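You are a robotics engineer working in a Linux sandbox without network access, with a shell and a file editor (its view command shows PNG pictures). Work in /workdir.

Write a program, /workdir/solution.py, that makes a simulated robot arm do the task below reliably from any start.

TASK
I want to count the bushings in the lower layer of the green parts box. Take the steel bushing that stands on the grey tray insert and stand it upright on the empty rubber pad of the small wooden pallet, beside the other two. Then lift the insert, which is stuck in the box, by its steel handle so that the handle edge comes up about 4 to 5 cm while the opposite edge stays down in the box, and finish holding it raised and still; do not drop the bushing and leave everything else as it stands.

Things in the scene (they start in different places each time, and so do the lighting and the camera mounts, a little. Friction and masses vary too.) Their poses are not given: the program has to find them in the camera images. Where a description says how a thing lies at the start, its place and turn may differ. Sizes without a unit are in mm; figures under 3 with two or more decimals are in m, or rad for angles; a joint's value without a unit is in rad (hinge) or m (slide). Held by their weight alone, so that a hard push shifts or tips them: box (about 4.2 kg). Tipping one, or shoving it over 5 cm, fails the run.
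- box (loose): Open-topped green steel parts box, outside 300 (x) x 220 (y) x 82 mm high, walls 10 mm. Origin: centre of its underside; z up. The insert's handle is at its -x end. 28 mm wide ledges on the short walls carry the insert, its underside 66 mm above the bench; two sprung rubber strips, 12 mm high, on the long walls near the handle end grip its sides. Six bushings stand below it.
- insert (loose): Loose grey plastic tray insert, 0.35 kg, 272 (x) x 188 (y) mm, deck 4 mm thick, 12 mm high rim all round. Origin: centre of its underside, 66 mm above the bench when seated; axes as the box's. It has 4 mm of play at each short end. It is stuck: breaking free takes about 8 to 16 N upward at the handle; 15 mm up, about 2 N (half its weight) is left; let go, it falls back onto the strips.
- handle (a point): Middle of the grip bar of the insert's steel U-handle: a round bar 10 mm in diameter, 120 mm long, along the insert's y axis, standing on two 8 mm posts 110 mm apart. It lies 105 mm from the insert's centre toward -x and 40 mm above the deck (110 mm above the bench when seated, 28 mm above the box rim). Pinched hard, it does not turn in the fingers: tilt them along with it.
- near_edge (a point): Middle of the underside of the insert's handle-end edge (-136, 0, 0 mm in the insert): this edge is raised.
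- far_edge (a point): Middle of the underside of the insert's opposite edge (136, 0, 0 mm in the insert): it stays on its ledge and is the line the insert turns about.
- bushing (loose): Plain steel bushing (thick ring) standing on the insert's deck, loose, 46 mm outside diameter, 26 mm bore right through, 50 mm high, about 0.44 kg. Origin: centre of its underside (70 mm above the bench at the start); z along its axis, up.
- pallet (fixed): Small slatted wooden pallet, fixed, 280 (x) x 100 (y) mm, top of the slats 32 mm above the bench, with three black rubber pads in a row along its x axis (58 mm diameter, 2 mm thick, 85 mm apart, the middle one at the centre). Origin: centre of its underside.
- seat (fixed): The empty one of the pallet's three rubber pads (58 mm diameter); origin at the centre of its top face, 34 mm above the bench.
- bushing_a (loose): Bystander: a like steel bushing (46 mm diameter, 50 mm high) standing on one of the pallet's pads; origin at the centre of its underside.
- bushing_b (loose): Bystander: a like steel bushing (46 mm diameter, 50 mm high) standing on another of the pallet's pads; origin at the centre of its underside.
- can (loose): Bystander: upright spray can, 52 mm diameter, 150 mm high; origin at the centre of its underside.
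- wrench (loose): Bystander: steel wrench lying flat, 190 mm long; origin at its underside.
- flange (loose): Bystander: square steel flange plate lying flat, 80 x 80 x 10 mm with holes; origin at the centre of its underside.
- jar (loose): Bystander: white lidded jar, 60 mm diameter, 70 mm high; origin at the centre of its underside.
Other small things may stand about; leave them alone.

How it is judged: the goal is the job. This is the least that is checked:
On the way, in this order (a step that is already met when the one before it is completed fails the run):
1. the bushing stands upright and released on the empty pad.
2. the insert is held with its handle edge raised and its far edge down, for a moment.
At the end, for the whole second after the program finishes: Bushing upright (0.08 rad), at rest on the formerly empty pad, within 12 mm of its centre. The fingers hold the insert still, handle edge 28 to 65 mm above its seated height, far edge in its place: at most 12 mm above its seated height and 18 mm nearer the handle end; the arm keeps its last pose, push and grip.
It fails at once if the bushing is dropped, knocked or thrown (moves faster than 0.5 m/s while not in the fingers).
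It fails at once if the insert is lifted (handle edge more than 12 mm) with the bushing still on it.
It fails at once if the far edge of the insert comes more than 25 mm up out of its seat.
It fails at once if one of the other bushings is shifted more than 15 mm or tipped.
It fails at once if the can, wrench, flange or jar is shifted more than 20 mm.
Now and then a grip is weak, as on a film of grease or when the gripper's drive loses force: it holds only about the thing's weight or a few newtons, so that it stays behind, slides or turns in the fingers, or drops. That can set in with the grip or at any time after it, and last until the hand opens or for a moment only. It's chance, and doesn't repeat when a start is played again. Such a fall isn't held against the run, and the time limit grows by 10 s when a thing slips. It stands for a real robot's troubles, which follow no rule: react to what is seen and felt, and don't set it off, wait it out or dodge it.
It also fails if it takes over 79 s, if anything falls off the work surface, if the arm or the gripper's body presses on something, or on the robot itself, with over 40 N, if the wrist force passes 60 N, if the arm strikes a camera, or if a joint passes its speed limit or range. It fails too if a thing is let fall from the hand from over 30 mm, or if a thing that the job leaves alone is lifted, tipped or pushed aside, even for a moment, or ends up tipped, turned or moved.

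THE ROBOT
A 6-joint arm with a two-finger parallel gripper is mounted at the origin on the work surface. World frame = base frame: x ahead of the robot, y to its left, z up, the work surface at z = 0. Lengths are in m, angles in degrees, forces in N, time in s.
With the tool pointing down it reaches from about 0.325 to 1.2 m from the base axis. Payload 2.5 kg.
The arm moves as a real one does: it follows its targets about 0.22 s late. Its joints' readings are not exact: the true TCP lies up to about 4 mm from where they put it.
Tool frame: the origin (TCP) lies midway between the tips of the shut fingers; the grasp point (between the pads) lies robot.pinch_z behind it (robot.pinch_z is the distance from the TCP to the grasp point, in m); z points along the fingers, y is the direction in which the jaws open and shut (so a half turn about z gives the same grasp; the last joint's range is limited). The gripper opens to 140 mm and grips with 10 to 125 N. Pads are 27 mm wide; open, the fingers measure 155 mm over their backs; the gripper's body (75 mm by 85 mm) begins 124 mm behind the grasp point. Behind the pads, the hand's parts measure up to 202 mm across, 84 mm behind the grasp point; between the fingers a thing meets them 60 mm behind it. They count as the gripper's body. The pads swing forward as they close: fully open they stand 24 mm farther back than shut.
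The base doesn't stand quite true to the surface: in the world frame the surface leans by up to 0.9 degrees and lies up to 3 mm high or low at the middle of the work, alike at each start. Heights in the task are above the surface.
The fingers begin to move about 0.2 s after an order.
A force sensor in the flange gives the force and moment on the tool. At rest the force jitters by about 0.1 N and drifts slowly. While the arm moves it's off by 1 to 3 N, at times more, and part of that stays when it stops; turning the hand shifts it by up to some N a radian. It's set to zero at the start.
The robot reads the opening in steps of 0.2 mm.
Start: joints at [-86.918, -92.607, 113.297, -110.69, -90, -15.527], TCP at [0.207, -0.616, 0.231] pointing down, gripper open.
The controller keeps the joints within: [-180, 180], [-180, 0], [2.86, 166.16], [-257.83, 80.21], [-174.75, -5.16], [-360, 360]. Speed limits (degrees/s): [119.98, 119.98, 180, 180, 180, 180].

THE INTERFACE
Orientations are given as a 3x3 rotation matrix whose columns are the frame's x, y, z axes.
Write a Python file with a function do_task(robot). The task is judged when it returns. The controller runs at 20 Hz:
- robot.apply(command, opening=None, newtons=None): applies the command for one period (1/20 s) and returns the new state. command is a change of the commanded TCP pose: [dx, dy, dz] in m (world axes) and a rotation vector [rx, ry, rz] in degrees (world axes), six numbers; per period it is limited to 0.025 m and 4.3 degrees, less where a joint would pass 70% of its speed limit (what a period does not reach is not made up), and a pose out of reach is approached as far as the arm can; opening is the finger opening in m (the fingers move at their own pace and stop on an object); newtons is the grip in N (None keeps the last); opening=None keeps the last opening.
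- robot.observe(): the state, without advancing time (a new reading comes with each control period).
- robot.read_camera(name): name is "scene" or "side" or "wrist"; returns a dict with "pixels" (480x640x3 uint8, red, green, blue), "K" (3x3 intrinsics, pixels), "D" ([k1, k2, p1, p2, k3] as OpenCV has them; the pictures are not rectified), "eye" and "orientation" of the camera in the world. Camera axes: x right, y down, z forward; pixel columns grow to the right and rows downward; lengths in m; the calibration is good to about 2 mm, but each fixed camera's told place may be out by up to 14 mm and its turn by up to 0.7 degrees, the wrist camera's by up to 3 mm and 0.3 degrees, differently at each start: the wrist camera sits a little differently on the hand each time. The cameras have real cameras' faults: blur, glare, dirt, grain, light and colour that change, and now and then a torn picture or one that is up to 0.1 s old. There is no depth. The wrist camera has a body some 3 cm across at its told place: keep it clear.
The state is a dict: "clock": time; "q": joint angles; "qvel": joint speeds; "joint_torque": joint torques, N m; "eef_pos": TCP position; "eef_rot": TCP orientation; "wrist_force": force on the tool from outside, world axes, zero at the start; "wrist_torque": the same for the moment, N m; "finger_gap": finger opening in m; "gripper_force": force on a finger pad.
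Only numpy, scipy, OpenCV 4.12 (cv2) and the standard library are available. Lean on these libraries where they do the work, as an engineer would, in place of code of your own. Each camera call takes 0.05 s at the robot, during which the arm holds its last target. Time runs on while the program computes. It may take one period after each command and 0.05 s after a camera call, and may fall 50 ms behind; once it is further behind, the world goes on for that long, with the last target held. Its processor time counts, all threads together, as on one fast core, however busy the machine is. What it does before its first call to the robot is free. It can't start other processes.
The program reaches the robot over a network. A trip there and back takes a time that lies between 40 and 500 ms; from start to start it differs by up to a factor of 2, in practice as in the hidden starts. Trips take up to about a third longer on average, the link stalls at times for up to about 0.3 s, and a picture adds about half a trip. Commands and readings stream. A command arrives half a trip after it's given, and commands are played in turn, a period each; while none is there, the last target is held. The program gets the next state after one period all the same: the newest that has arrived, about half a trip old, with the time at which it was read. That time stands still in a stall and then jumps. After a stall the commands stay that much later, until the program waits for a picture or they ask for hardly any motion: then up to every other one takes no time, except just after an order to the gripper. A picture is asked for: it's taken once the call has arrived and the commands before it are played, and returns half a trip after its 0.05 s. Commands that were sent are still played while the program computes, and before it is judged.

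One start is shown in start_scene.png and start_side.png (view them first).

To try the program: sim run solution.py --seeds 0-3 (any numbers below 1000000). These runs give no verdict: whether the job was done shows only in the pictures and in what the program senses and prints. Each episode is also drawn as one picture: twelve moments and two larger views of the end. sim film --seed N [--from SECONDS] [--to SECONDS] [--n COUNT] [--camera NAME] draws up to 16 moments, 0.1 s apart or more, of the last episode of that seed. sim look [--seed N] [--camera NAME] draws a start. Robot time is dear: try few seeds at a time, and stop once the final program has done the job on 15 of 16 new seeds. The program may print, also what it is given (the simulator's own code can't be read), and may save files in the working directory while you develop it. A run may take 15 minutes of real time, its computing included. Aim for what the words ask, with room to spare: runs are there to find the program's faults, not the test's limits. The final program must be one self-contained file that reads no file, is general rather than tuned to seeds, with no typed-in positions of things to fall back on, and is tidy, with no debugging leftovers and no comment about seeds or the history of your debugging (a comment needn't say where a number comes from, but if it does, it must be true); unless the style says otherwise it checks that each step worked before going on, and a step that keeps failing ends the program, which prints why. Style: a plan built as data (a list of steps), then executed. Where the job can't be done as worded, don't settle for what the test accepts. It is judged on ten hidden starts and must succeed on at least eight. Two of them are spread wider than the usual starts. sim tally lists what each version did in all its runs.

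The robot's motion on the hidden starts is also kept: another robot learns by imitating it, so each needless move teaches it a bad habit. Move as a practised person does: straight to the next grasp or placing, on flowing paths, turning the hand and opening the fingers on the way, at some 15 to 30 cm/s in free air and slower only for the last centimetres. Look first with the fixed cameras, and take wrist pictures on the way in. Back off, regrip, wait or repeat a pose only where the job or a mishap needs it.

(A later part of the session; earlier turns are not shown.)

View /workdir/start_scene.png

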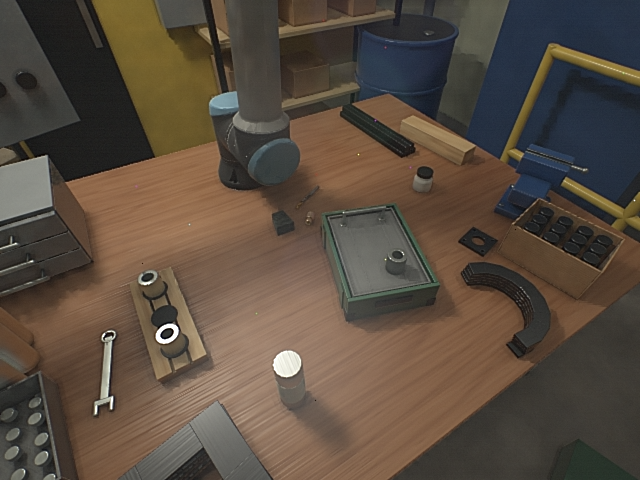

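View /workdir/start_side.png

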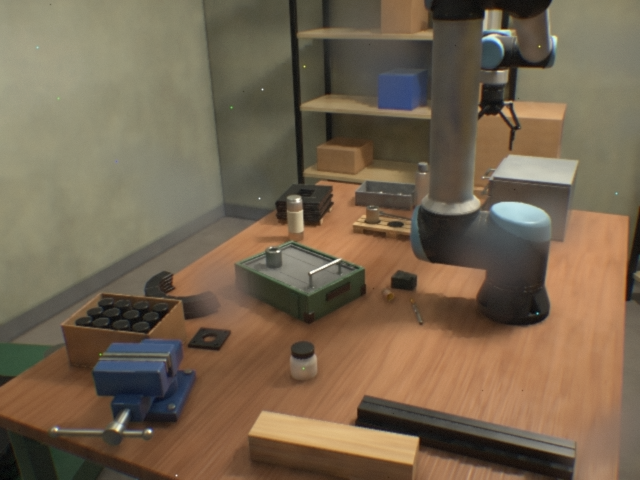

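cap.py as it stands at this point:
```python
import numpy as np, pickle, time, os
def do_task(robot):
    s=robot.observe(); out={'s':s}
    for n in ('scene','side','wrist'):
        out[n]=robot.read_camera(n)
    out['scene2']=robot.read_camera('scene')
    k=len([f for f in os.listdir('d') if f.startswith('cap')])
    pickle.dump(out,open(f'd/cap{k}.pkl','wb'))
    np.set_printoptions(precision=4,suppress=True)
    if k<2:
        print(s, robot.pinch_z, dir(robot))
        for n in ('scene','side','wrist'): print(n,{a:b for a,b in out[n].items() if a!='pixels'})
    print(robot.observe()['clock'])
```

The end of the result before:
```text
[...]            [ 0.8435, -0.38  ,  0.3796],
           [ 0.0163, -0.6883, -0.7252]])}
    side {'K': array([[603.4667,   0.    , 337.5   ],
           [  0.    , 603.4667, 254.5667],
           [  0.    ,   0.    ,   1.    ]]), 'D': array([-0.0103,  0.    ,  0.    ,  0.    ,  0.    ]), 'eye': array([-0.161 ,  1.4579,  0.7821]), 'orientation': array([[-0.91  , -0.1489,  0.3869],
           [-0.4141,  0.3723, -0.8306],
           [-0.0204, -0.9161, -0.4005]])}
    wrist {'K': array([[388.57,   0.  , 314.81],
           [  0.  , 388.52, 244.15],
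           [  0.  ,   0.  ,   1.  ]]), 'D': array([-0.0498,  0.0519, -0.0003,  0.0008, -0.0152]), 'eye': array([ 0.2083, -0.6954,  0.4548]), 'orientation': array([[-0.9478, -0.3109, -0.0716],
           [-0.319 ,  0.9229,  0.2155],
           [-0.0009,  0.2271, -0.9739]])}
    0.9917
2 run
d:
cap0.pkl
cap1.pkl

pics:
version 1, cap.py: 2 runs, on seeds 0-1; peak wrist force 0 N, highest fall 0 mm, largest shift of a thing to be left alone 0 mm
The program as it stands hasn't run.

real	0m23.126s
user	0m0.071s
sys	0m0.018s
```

```bash
cd /workdir; for s in 1 2 3 4 5 6; do sim look --seed $s; done; ls pics
```

```text
picture: /workdir/pics/look_1.png
picture: /workdir/pics/look_2.png
picture: /workdir/pics/look_3.png
picture: /workdir/pics/look_4.png
picture: /workdir/pics/look_5.png
picture: /workdir/pics/look_6.png
look_1.png
look_2.png
look_3.png
look_4.png
look_5.png
look_6.png
```

```bash
cd /workdir; for s in 7 8 9 10 11 12; do sim look --seed $s; done >/dev/null; python3 -c "
import cv2,numpy as np
ims=[cv2.imread(f'pics/look_{i}.png') for i in range(1,13)]
print(ims[0].shape)
for k in (0,1):
  a=ims[6*k:6*k+6]
  cv2.imwrite(f'm{k}.png',np.vstack([np.hstack(a[:3]),np.hstack(a[3:])]))
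"
```

View /workdir/m0.png

View /workdir/m1.png

```text
(480, 640, 3)
```

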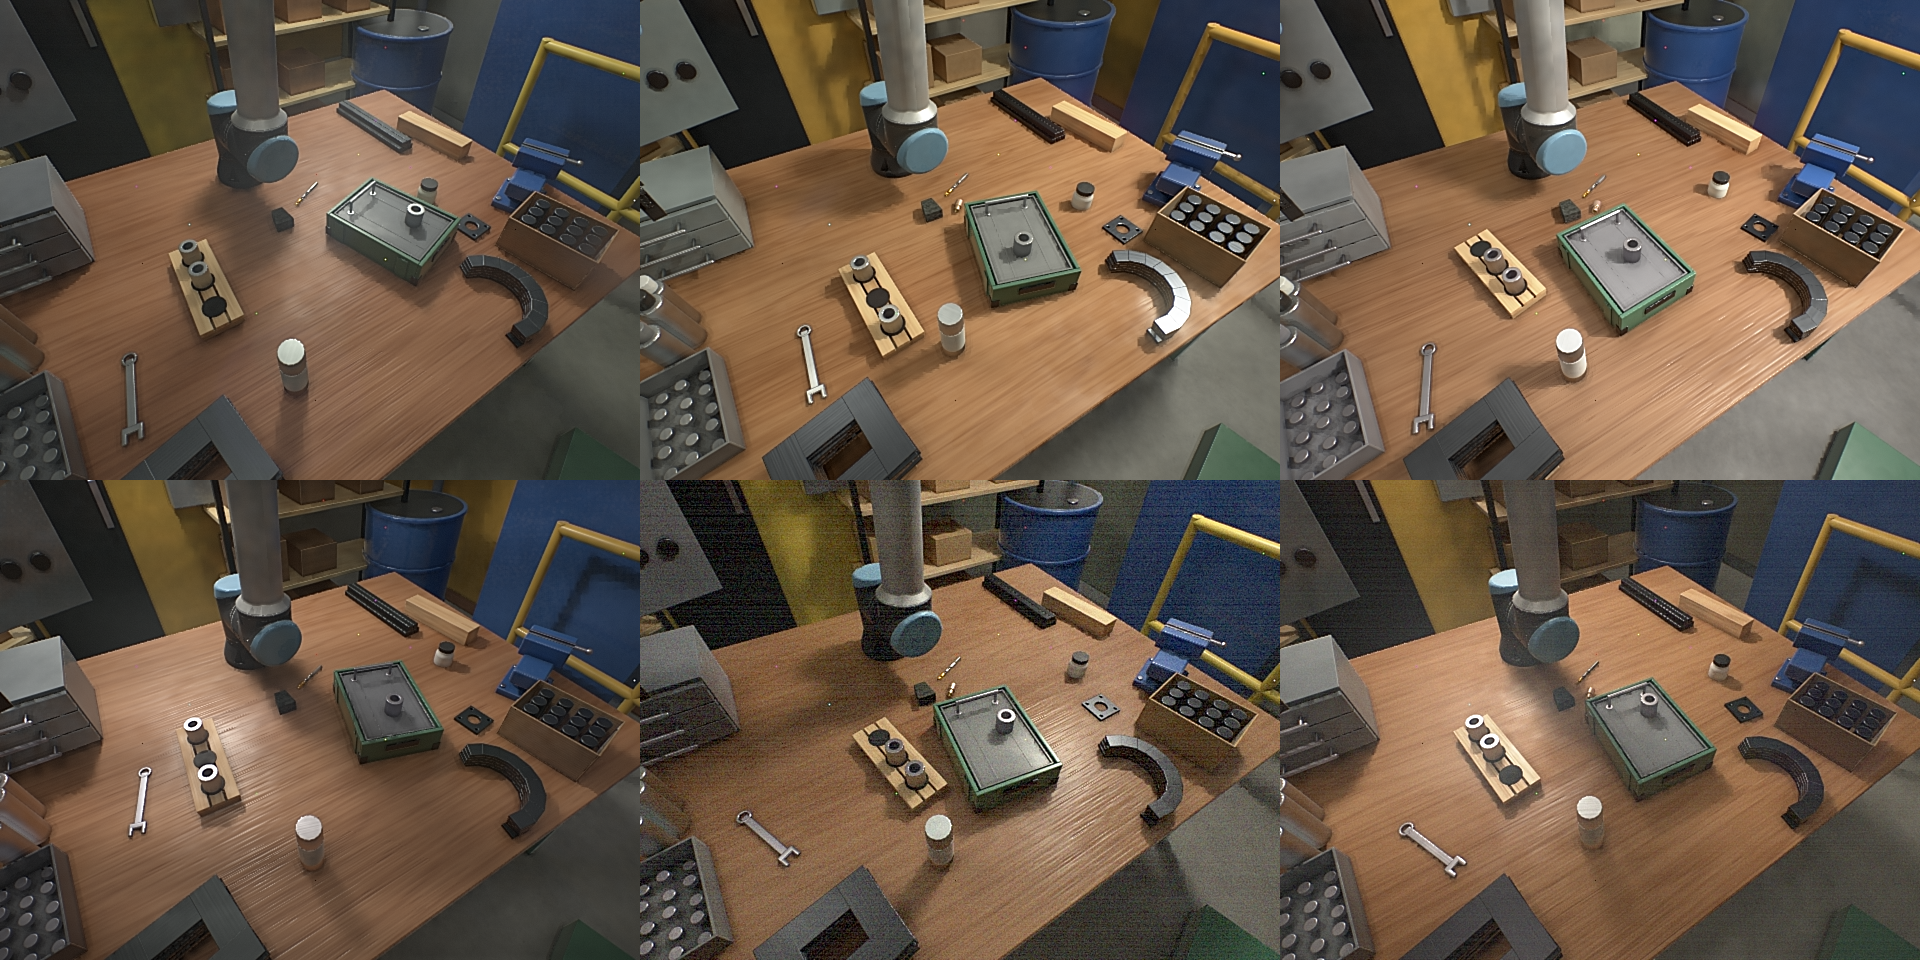

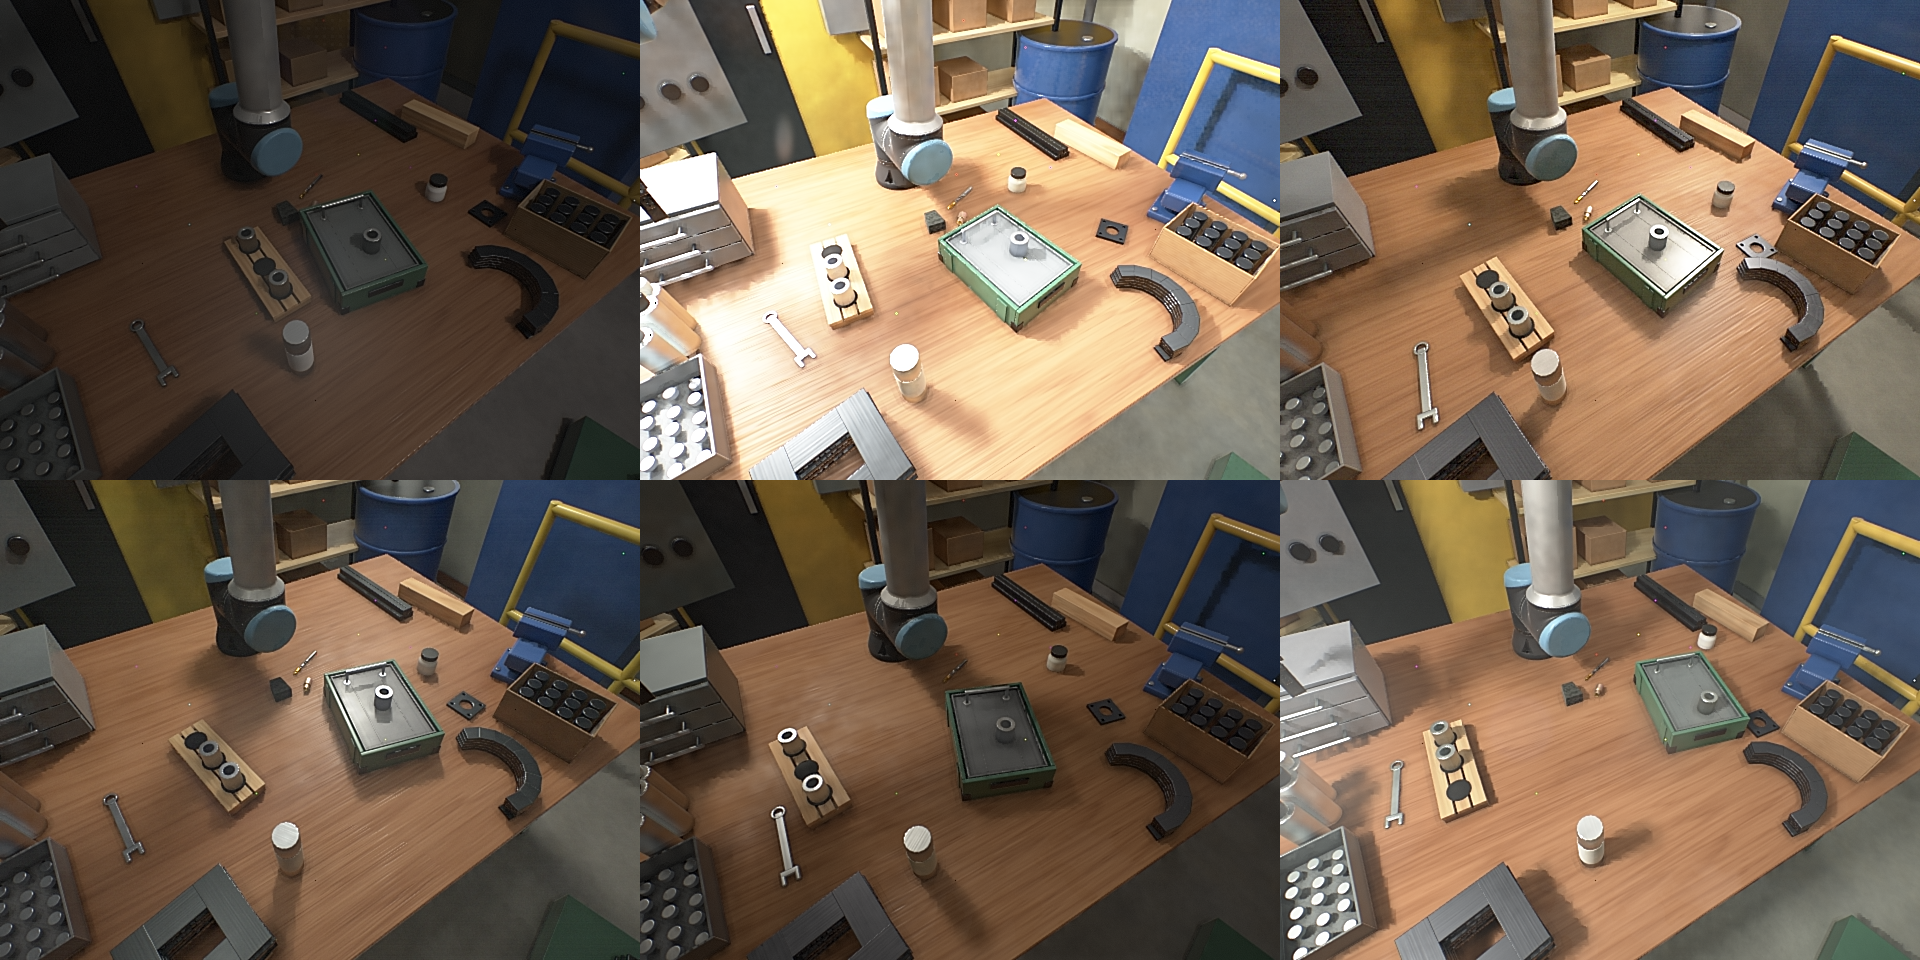

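```bash
cd /workdir; time sim run cap.py --seeds 2-13 | grep -v peaks | tr '\n' ' '; cat > ortho.py <<'E'
import cv2,numpy as np,pickle
def project(c,P):
    Q=(np.asarray(P,float).reshape(-1,3)-c['eye'])@c['orientation']
    return cv2.projectPoints(Q,np.zeros(3),np.zeros(3),c['K'],c['D'])[0].reshape(np.shape(P)[:-1]+(2,))
def ortho(c,z,x0,x1,y0,y1,r):
    X,Y=np.meshgrid(np.arange(x0,x1,r),np.arange(y0,y1,r),indexing='ij')
    uv=project(c,np.dstack([X,Y,X*0+z])).astype('f4')
    return cv2.remap(c['pixels'],uv[...,0],uv[...,1],cv2.INTER_CUBIC)
if __name__=='__main__':
    rows=[]
    for k in (0,7,8,5):
        d=pickle.load(open(f'd/cap{k}.pkl','rb'))
        rows.append(np.hstack([ortho(d[n],.05,.15,.85,-.6,.6,.0015) for n in ('scene','side')]))
    cv2.imwrite('o.png',np.vstack(rows)[...,::-1])
    ims=[pickle.load(open(f'd/cap{k}.pkl','rb'))[n]['pixels'] for k in (0,7,8) for n in ('side','wrist')]
    cv2.imwrite('m0.png',np.vstack([np.hstack(ims[::2]),np.hstack(ims[1::2])])[...,::-1])
E
python3 ortho.py
```

View /workdir/o.png

View /workdir/m0.png

```text
seed 2: ran (2.21 s)   printed:     0.8417 seed 3: ran (2.83 s)   printed:     1.425 seed 4: ran (2.35 s)   printed:     0.9833 seed 5: ran (2.25 s)   printed:     0.8917 seed 6: ran (2.86 s)   printed:     1.45 seed 7: ran (2.56 s)   printed:     1.1667 seed 8: ran (2.51 s)   printed:     1.1333 seed 9: ran (2.48 s)   printed:     1.1 seed 10: ran (2.5 s)   printed:     1.125 seed 11: ran (2.65 s)   printed:     1.25 seed 12: ran (2.47 s)   printed:     1.0833 seed 13: ran (2.28 s)   printed:     0.9167 12 run 

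real	0m58.829s
user	0m0.062s
sys	0m0.029s
```

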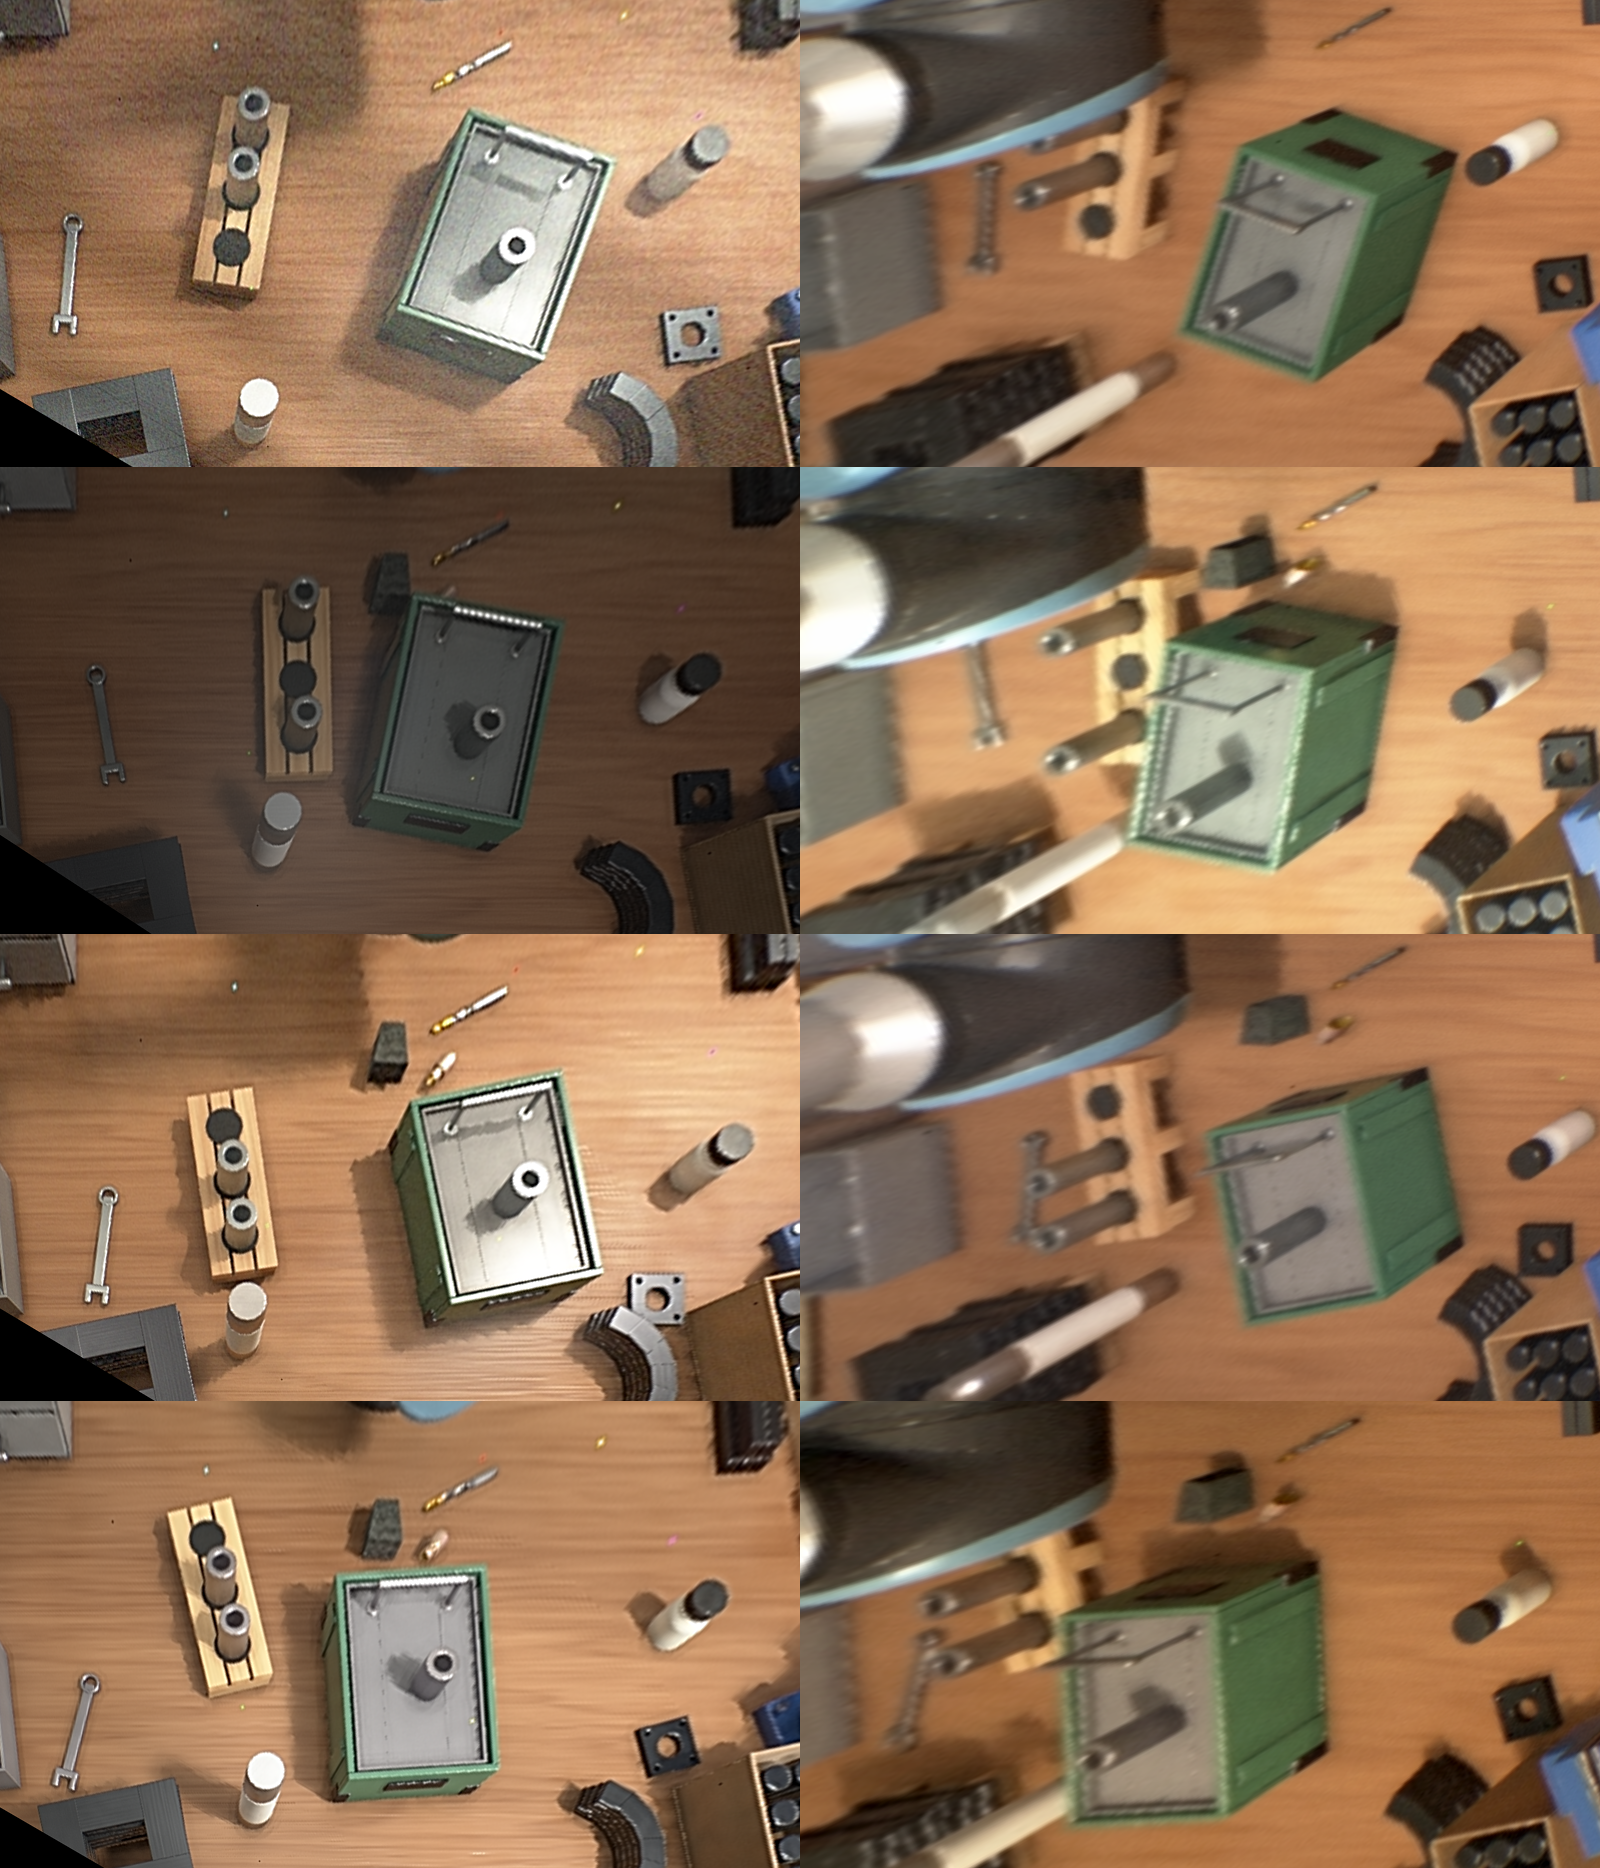

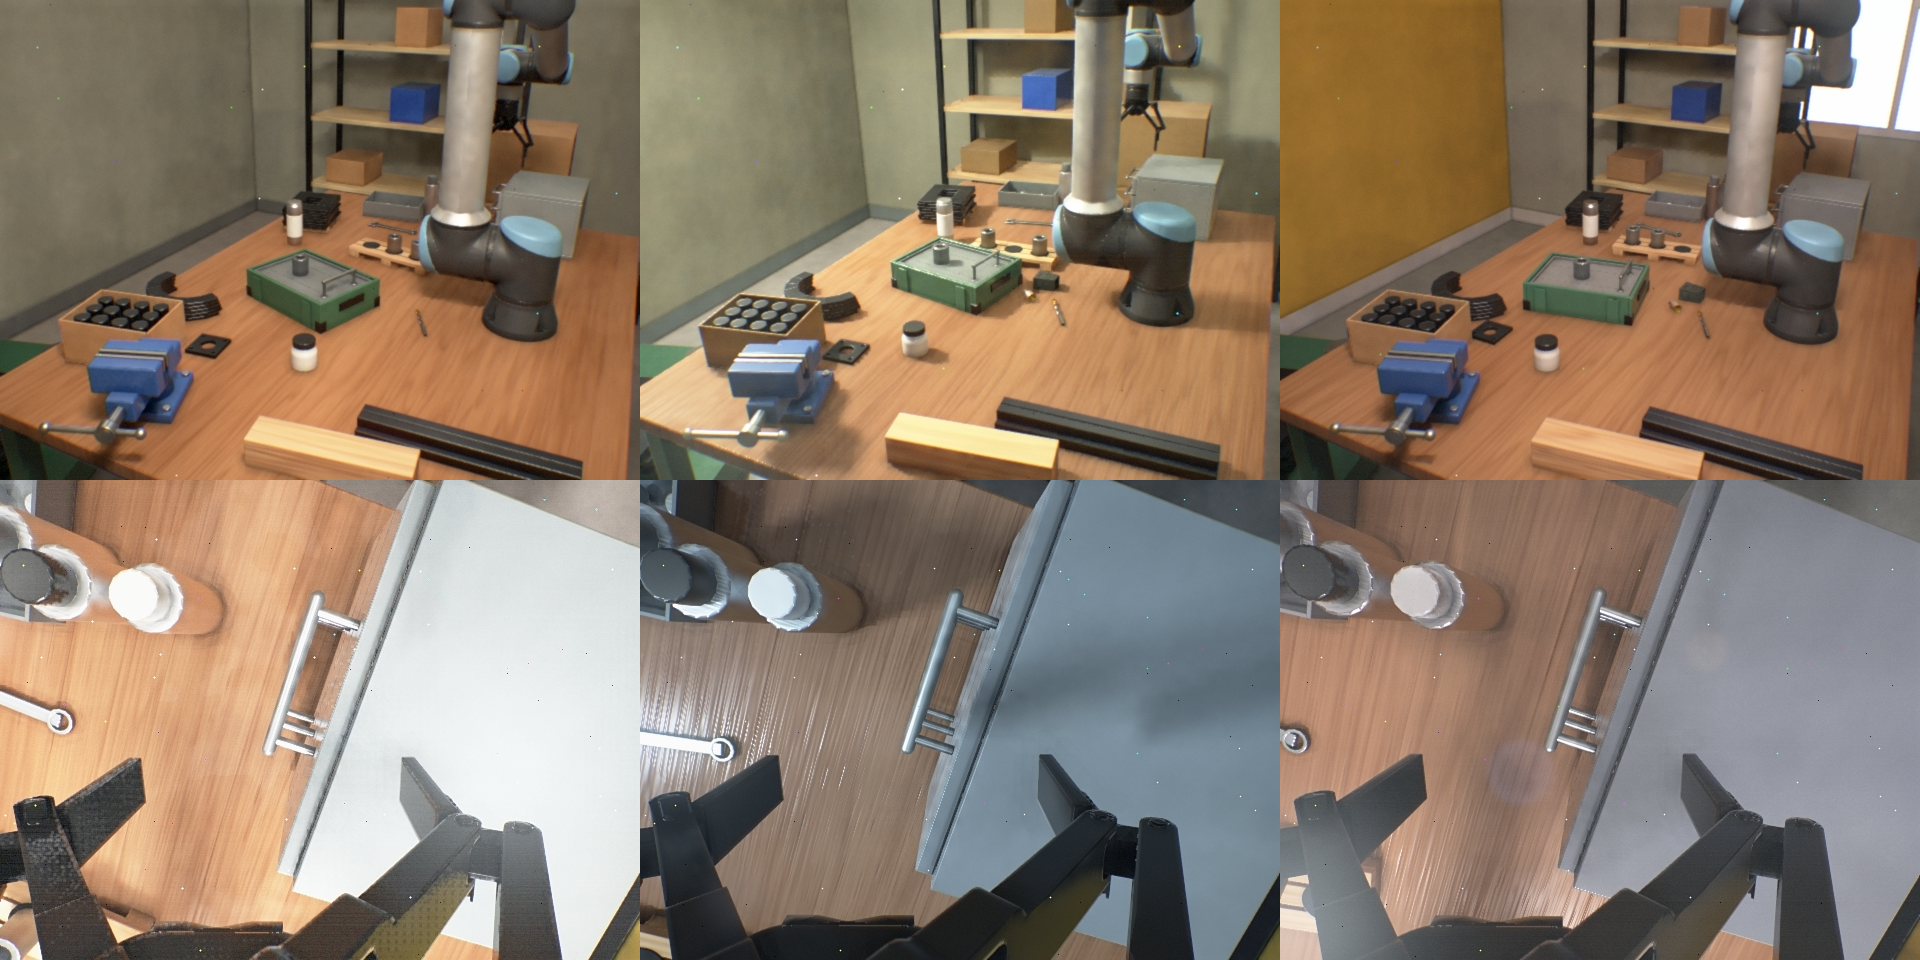

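```bash
cd /workdir; cat > t1.py <<'E'
from ortho import *
rows=[]
for k in range(14):
    d=pickle.load(open(f'd/cap{k}.pkl','rb'))
    o=ortho(d['scene'],.082,.15,.9,-.5,.55,.003)
    f=cv2.GaussianBlur(o.astype('f4'),(0,0),1)+8
    l=np.log(f); g=l[...,1]-.5*(l[...,0]+l[...,2]); g2=l[...,1]-l[...,0]
    m=np.dstack([np.clip(128+g*500,0,255)]*3).astype('u1'); m2=np.dstack([np.clip(128+g2*400,0,255)]*3).astype('u1')
    rows.append(np.hstack([o,m,m2]))
cv2.imwrite('o.png',np.hstack([np.vstack(rows[:7]),np.vstack(rows[7:])])[...,::-1])
E
python3 t1.py
```

View /workdir/o.png

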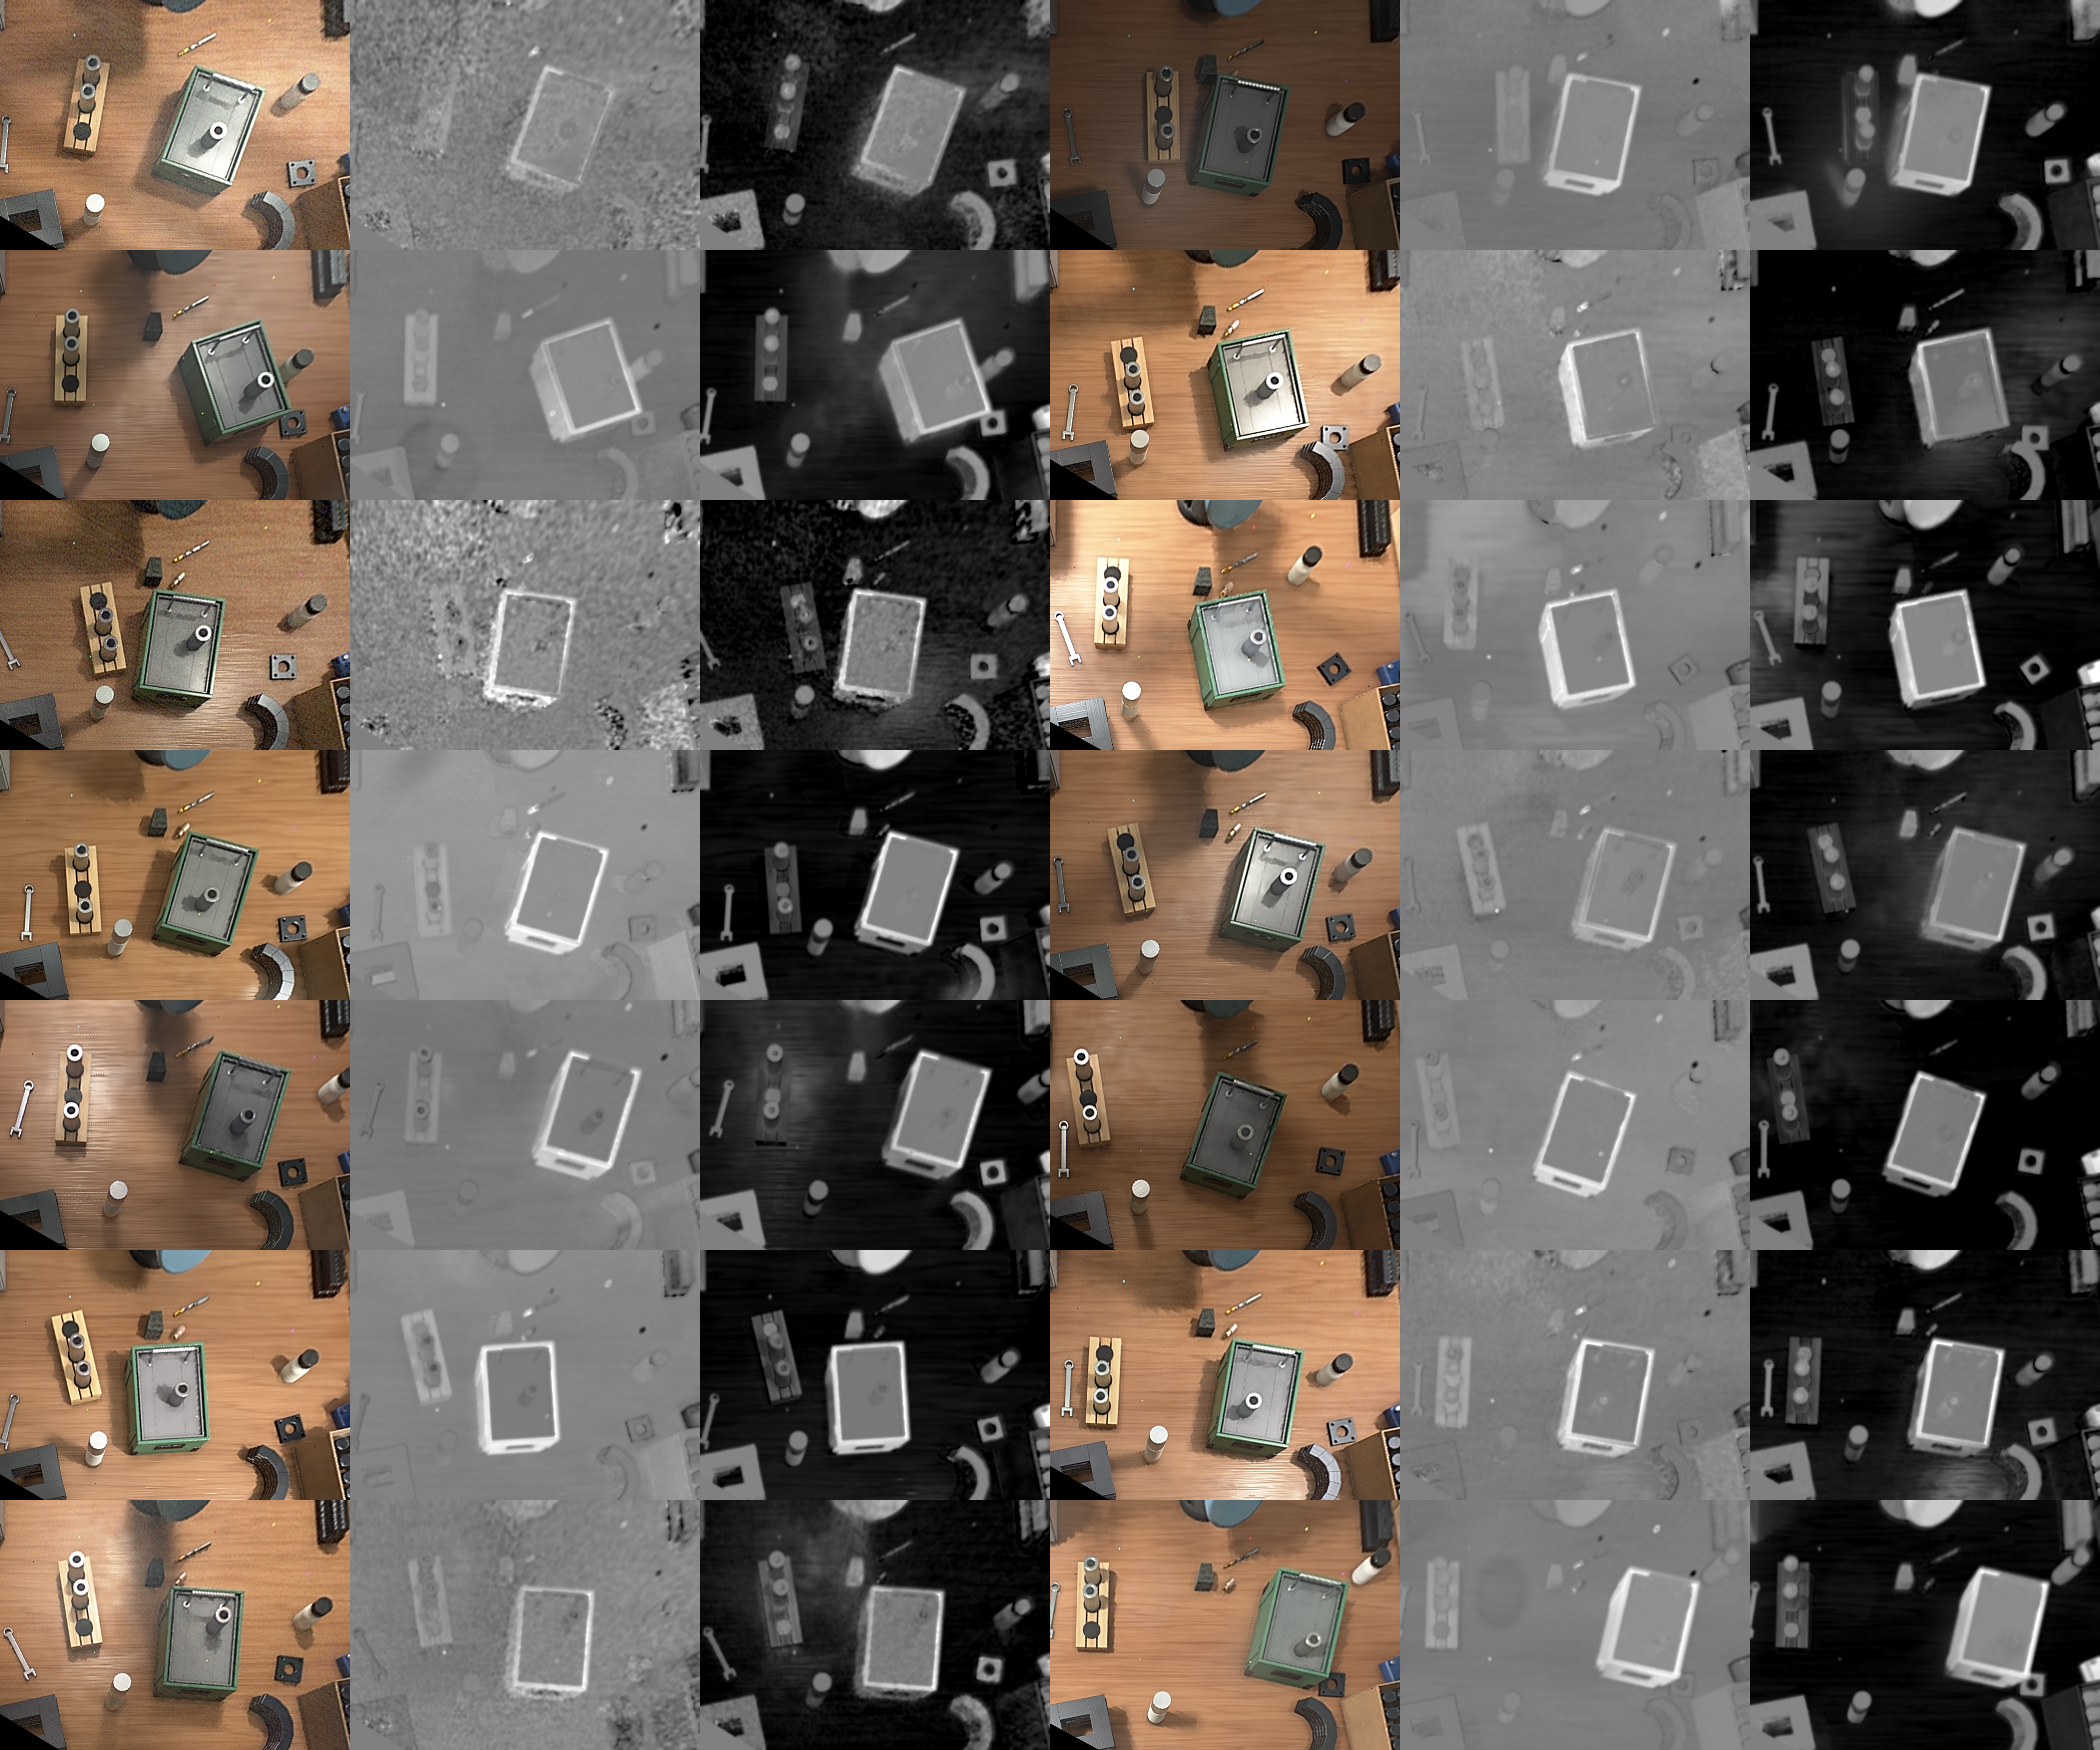

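```bash
cd /workdir; cat > vis.py <<'E'
import cv2
import numpy as np
from scipy.optimize import least_squares, minimize
from scipy.spatial.transform import Rotation
cv2.setNumThreads(1)

BOX_HALF = np.array([0.150, 0.110])
BOX_TOP, BOX_WALL = 0.082, 0.010
DECK_TOP = 0.070
BUSH_R, BORE_R, BUSH_H = 0.023, 0.013, 0.050
PALLET_HALF = np.array([0.140, 0.050])
PALLET_TOP, PAD_TOP, PAD_R, PAD_PITCH = 0.032, 0.034, 0.029, 0.085

def turn(yaw):
    c, s = np.cos(yaw), np.sin(yaw)
    return np.array([[c, -s, 0], [s, c, 0], [0, 0, 1.0]])

class View:
    def __init__(self, shot):
        self.K, self.D = np.asarray(shot["K"]), np.asarray(shot["D"]).ravel()
        self.eye, self.R = np.asarray(shot["eye"]), np.asarray(shot["orientation"])
        self.pixels = shot["pixels"]
        smooth = cv2.GaussianBlur(shot["pixels"].astype(np.float32), (0, 0), 0.7)
        self.log = np.log(smooth + 0.15 * smooth.mean() + 2).astype(np.float32)

    def project(self, points):
        q = (points - self.eye) @ self.R
        depth = np.maximum(q[..., 2], 1e-3)
        x, y = q[..., 0] / depth, q[..., 1] / depth
        k1, k2, p1, p2, k3 = self.D
        r2 = np.minimum(x * x + y * y, 1.5)
        gain = 1 + r2 * (k1 + r2 * (k2 + r2 * k3))
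        u = x * gain + 2 * p1 * x * y + p2 * (r2 + 2 * x * x)
        v = y * gain + 2 * p2 * x * y + p1 * (r2 + 2 * y * y)
        return np.stack([self.K[0, 0] * u + self.K[0, 2], self.K[1, 1] * v + self.K[1, 2]], -1)

    def sample(self, uv):
        return cv2.remap(self.log, uv.astype(np.float32), None, cv2.INTER_LINEAR, borderMode=cv2.BORDER_REPLICATE)

class Plan:
    def __init__(self, view, centre, half, step):
        n = np.ceil(np.broadcast_to(half, 2) / step).astype(int)
        i, j = np.mgrid[-n[0]:n[0] + 1, -n[1]:n[1] + 1]
        self.points = np.asarray(centre) + step * np.dstack([i, j, 0 * i])
        self.step = step
        self.image = view.sample(view.project(self.points))

    def edges(self):
        img = cv2.GaussianBlur(self.image, (0, 0), 0.8)
        gx, gy = cv2.Sobel(img, -1, 0, 1), cv2.Sobel(img, -1, 1, 0)
        xx, yy, xy = (gx * gx).sum(2), (gy * gy).sum(2), (gx * gy).sum(2)
        norm = xx + yy + 2 * np.median(xx + yy) + 0.02
        return (xx - yy) / norm, 2 * xy / norm

    def circles(self, radii):
        a, b = self.edges()
        n = int(max(radii) / self.step) + 2
        i, j = np.mgrid[-n:n + 1, -n:n + 1]
        angle, score = 2 * np.arctan2(j, i), 0
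        for radius in radii:
            band = np.exp(-0.5 * ((np.hypot(i, j) - radius / self.step) / 0.6) ** 2)
            band /= band.sum() * len(radii)
            score = score + cv2.filter2D(a, -1, band * np.cos(angle)) + cv2.filter2D(b, -1, band * np.sin(angle))
        return score

    def peaks(self, score, count, apart=0.02):
        size = 2 * int(apart / self.step) + 1
        i, j = np.nonzero(score == cv2.dilate(score, np.ones((size, size), np.uint8)))
        order = np.argsort(-score[i, j])[:count]
        return [(score[i[k], j[k]], self.points[i[k], j[k]]) for k in order]

WORK_CENTRE, WORK_HALF = np.array([0.55,0.0]), np.array([0.45,0.65])
def find_box(view):
    plan = Plan(view, [*WORK_CENTRE, BOX_TOP], WORK_HALF, 0.005)
    green = plan.image[..., 1] - plan.image[..., 0]
    i, j = np.mgrid[-42:43, -42:43] * plan.step
    best = (-1, None, None)
    for yaw in np.radians(np.arange(-90, 90, 3)):
        c, s = np.cos(yaw), np.sin(yaw)
        out = np.maximum(abs(c * i + s * j) - BOX_HALF[0], abs(c * j - s * i) - BOX_HALF[1])
        bands = [np.exp(-0.5 * ((out - at) / w) ** 2) for at, w in ((-0.005, .004), (-0.025, .007), (0.018, .007))]
        kernel = sum(w * b / b.sum() for w, b in zip((1, -0.7, -0.3), bands))
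        score = cv2.filter2D(green, -1, kernel)
        k = np.unravel_index(score.argmax(), score.shape)
        if score[k] > best[0]:
            best = (score[k], plan.points[k], yaw)
    return best
E
cat > t2.py <<'E'
from vis import *
import pickle,time
rows=[]
for k in range(14):
    d=pickle.load(open(f'd/cap{k}.pkl','rb'))
    t=time.process_time()
    v=View(d['scene']); s,c,yaw=find_box(v); t1=time.process_time()
    p=Plan(v,c+[0,0,.038],.15,.002); b=p.peaks(p.circles((BORE_R,BUSH_R)),2)
    p=Plan(v,[*WORK_CENTRE,.084],WORK_HALF,.002); r=p.peaks(p.circles((BORE_R,BUSH_R)),8)
    print(k,round(s,2),c.round(3),round(np.degrees(yaw)),[(round(float(a),2),((q-c)@turn(yaw))[:2].round(3).tolist()) for a,q in b],round(t1-t,2),round(time.process_time()-t1,2))
    print('    ',[(round(float(a),2),q[:2].round(2).tolist()) for a,q in r])
E
python3 t2.py
```

```text
0 0.09 [0.53  0.135 0.082] -21 [(0.9, [0.036, 0.007]), (0.37, [0.087, -0.014])] 0.42 0.28
     [(0.89, [0.34, -0.22]), (0.86, [0.54, 0.15]), (0.85, [0.42, -0.24]), (0.62, [0.87, 0.58]), (0.57, [0.72, 0.55]), (0.57, [0.83, 0.57]), (0.57, [0.67, 0.41]), (0.56, [0.71, 0.59])]
1 0.11 [0.53  0.22  0.082] 18 [(0.97, [0.047, 0.027]), (0.42, [0.065, -0.019])] 0.4 0.23
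     [(0.97, [0.54, 0.29]), (0.82, [0.35, -0.28]), (0.82, [0.43, -0.29]), (0.64, [0.74, 0.53]), (0.63, [0.79, 0.54]), (0.59, [0.78, 0.59]), (0.59, [0.73, 0.57]), (0.57, [0.67, 0.37])]
2 0.19 [0.58  0.045 0.082] -9 [(0.94, [-0.012, 0.039]), (0.38, [-0.071, -0.088])] 0.27 0.18
     [(0.96, [0.55, 0.11]), (0.79, [0.5, -0.18]), (0.75, [0.58, -0.17]), (0.61, [0.88, 0.55]), (0.57, [0.83, 0.55]), (0.56, [0.71, 0.57]), (0.55, [0.87, 0.6]), (0.54, [0.82, 0.59])]
3 0.2 [0.565 0.125 0.082] -15 [(0.8, [0.044, -0.003]), (0.41, [-0.074, -0.078])] 0.29 0.17
     [(0.88, [0.58, 0.13]), (0.84, [0.45, -0.26]), (0.83, [0.62, -0.25]), (0.72, [0.82, 0.61]), (0.69, [0.77, 0.55]), (0.69, [0.86, 0.62]), (0.68, [0.87, 0.57]), (0.68, [0.83, 0.56])]
4 0.19 [0.48  0.22  0.082] -18 [(0.73, [0.044, 0.008]), (0.44, [0.087, -0.01])] 0.31 0.19
     [(0.96, [0.31, -0.28]), (0.94, [0.48, -0.29]), (0.77, [0.49, 0.24]), (0.7, [0.67, 0.37]), (0.61, [0.87, 0.57]), (0.59, [0.77, 0.55]), (0.56, [0.82, 0.56]), (0.53, [0.72, 0.54])]
5 0.21 [0.58  0.01  0.082] 3 [(0.69, [0.013, 0.019]), (0.4, [0.042, -0.006])] 0.3 0.2
     [(0.83, [0.5, -0.25]), (0.83, [0.42, -0.27]), (0.77, [0.57, 0.05]), (0.67, [0.69, 0.36]), (0.64, [0.87, 0.55]), (0.61, [0.78, 0.53]), (0.59, [0.58, -0.24]), (0.57, [0.83, 0.54])]
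6 0.16 [0.565 0.105 0.082] -3 [(0.89, [-0.044, 0.036]), (0.43, [-0.007, 0.01])] 0.27 0.17
     [(0.92, [0.33, -0.27]), (0.92, [0.49, 0.17]), (0.91, [0.41, -0.26]), (0.62, [0.66, 0.36]), (0.56, [0.78, 0.55]), (0.55, [0.47, 0.47]), (0.47, [0.87, 0.62]), (0.47, [0.88, 0.57])]
7 0.15 [0.54  0.08  0.082] -12 [(0.86, [0.037, 0.016]), (0.4, [-0.088, -0.143])] 0.27 0.18
     [(0.89, [0.55, 0.11]), (0.87, [0.54, -0.15]), (0.81, [0.37, -0.15]), (0.66, [0.72, 0.54]), (0.66, [0.66, 0.41]), (0.56, [0.77, 0.55]), (0.55, [0.82, 0.56]), (0.51, [0.62, -0.16])]
8 0.13 [0.555 0.135 0.082] 12 [(0.9, [0.014, 0.009]), (0.45, [0.039, -0.027])] 0.28 0.17
     [(0.9, [0.54, 0.17]), (0.85, [0.51, -0.25]), (0.84, [0.59, -0.24]), (0.69, [0.82, 0.57]), (0.68, [0.87, 0.58]), (0.64, [0.86, 0.62]), (0.64, [0.72, 0.54]), (0.63, [0.77, 0.56])]
9 0.16 [0.585 0.065 0.082] 12 [(0.86, [0.009, 0.033]), (0.39, [-0.147, -0.094])] 0.26 0.17
     [(0.92, [0.56, 0.12]), (0.82, [0.49, -0.32]), (0.75, [0.4, -0.32]), (0.68, [0.66, 0.35]), (0.61, [0.32, 0.29]), (0.55, [0.89, 0.54]), (0.55, [0.8, 0.52]), (0.54, [0.85, 0.53])]
10 0.12 [0.555 0.18  0.082] -15 [(0.95, [-0.002, 0.008]), (0.44, [0.04, -0.016])] 0.28 0.17
     [(0.97, [0.53, 0.21]), (0.86, [0.46, -0.26]), (0.85, [0.55, -0.24]), (0.66, [0.79, 0.56]), (0.65, [0.88, 0.58]), (0.61, [0.84, 0.57]), (0.6, [0.83, 0.62]), (0.59, [0.88, 0.63])]
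11 0.18 [0.54  0.055 0.082] -18 [(0.93, [0.027, 0.019]), (0.33, [0.065, 0.008])] 0.28 0.17
     [(0.95, [0.32, -0.41]), (0.95, [0.55, 0.08]), (0.94, [0.49, -0.38]), (0.62, [0.63, 0.34]), (0.61, [0.86, 0.54]), (0.57, [0.37, 0.4]), (0.55, [0.72, 0.51]), (0.55, [0.77, 0.52])]
12 0.19 [0.58  0.125 0.082] -9 [(0.93, [0.049, -0.029]), (0.37, [-0.074, -0.085])] 0.24 0.18
     [(0.96, [0.6, 0.11]), (0.87, [0.59, -0.35]), (0.86, [0.5, -0.34]), (0.7, [0.73, 0.53]), (0.68, [0.71, 0.62]), (0.67, [0.78, 0.54]), (0.67, [0.83, 0.55]), (0.67, [0.72, 0.58])]
13 0.15 [0.52  0.255 0.082] -12 [(0.81, [0.072, 0.017]), (0.44, [-0.131, 0.105])] 0.29 0.19
     [(0.86, [0.57, 0.29]), (0.86, [0.42, -0.38]), (0.82, [0.34, -0.38]), (0.58, [0.7, 0.34]), (0.51, [0.33, 0.48]), (0.49, [0.79, 0.52]), (0.48, [0.72, 0.6]), (0.48, [0.77, 0.61])]
```

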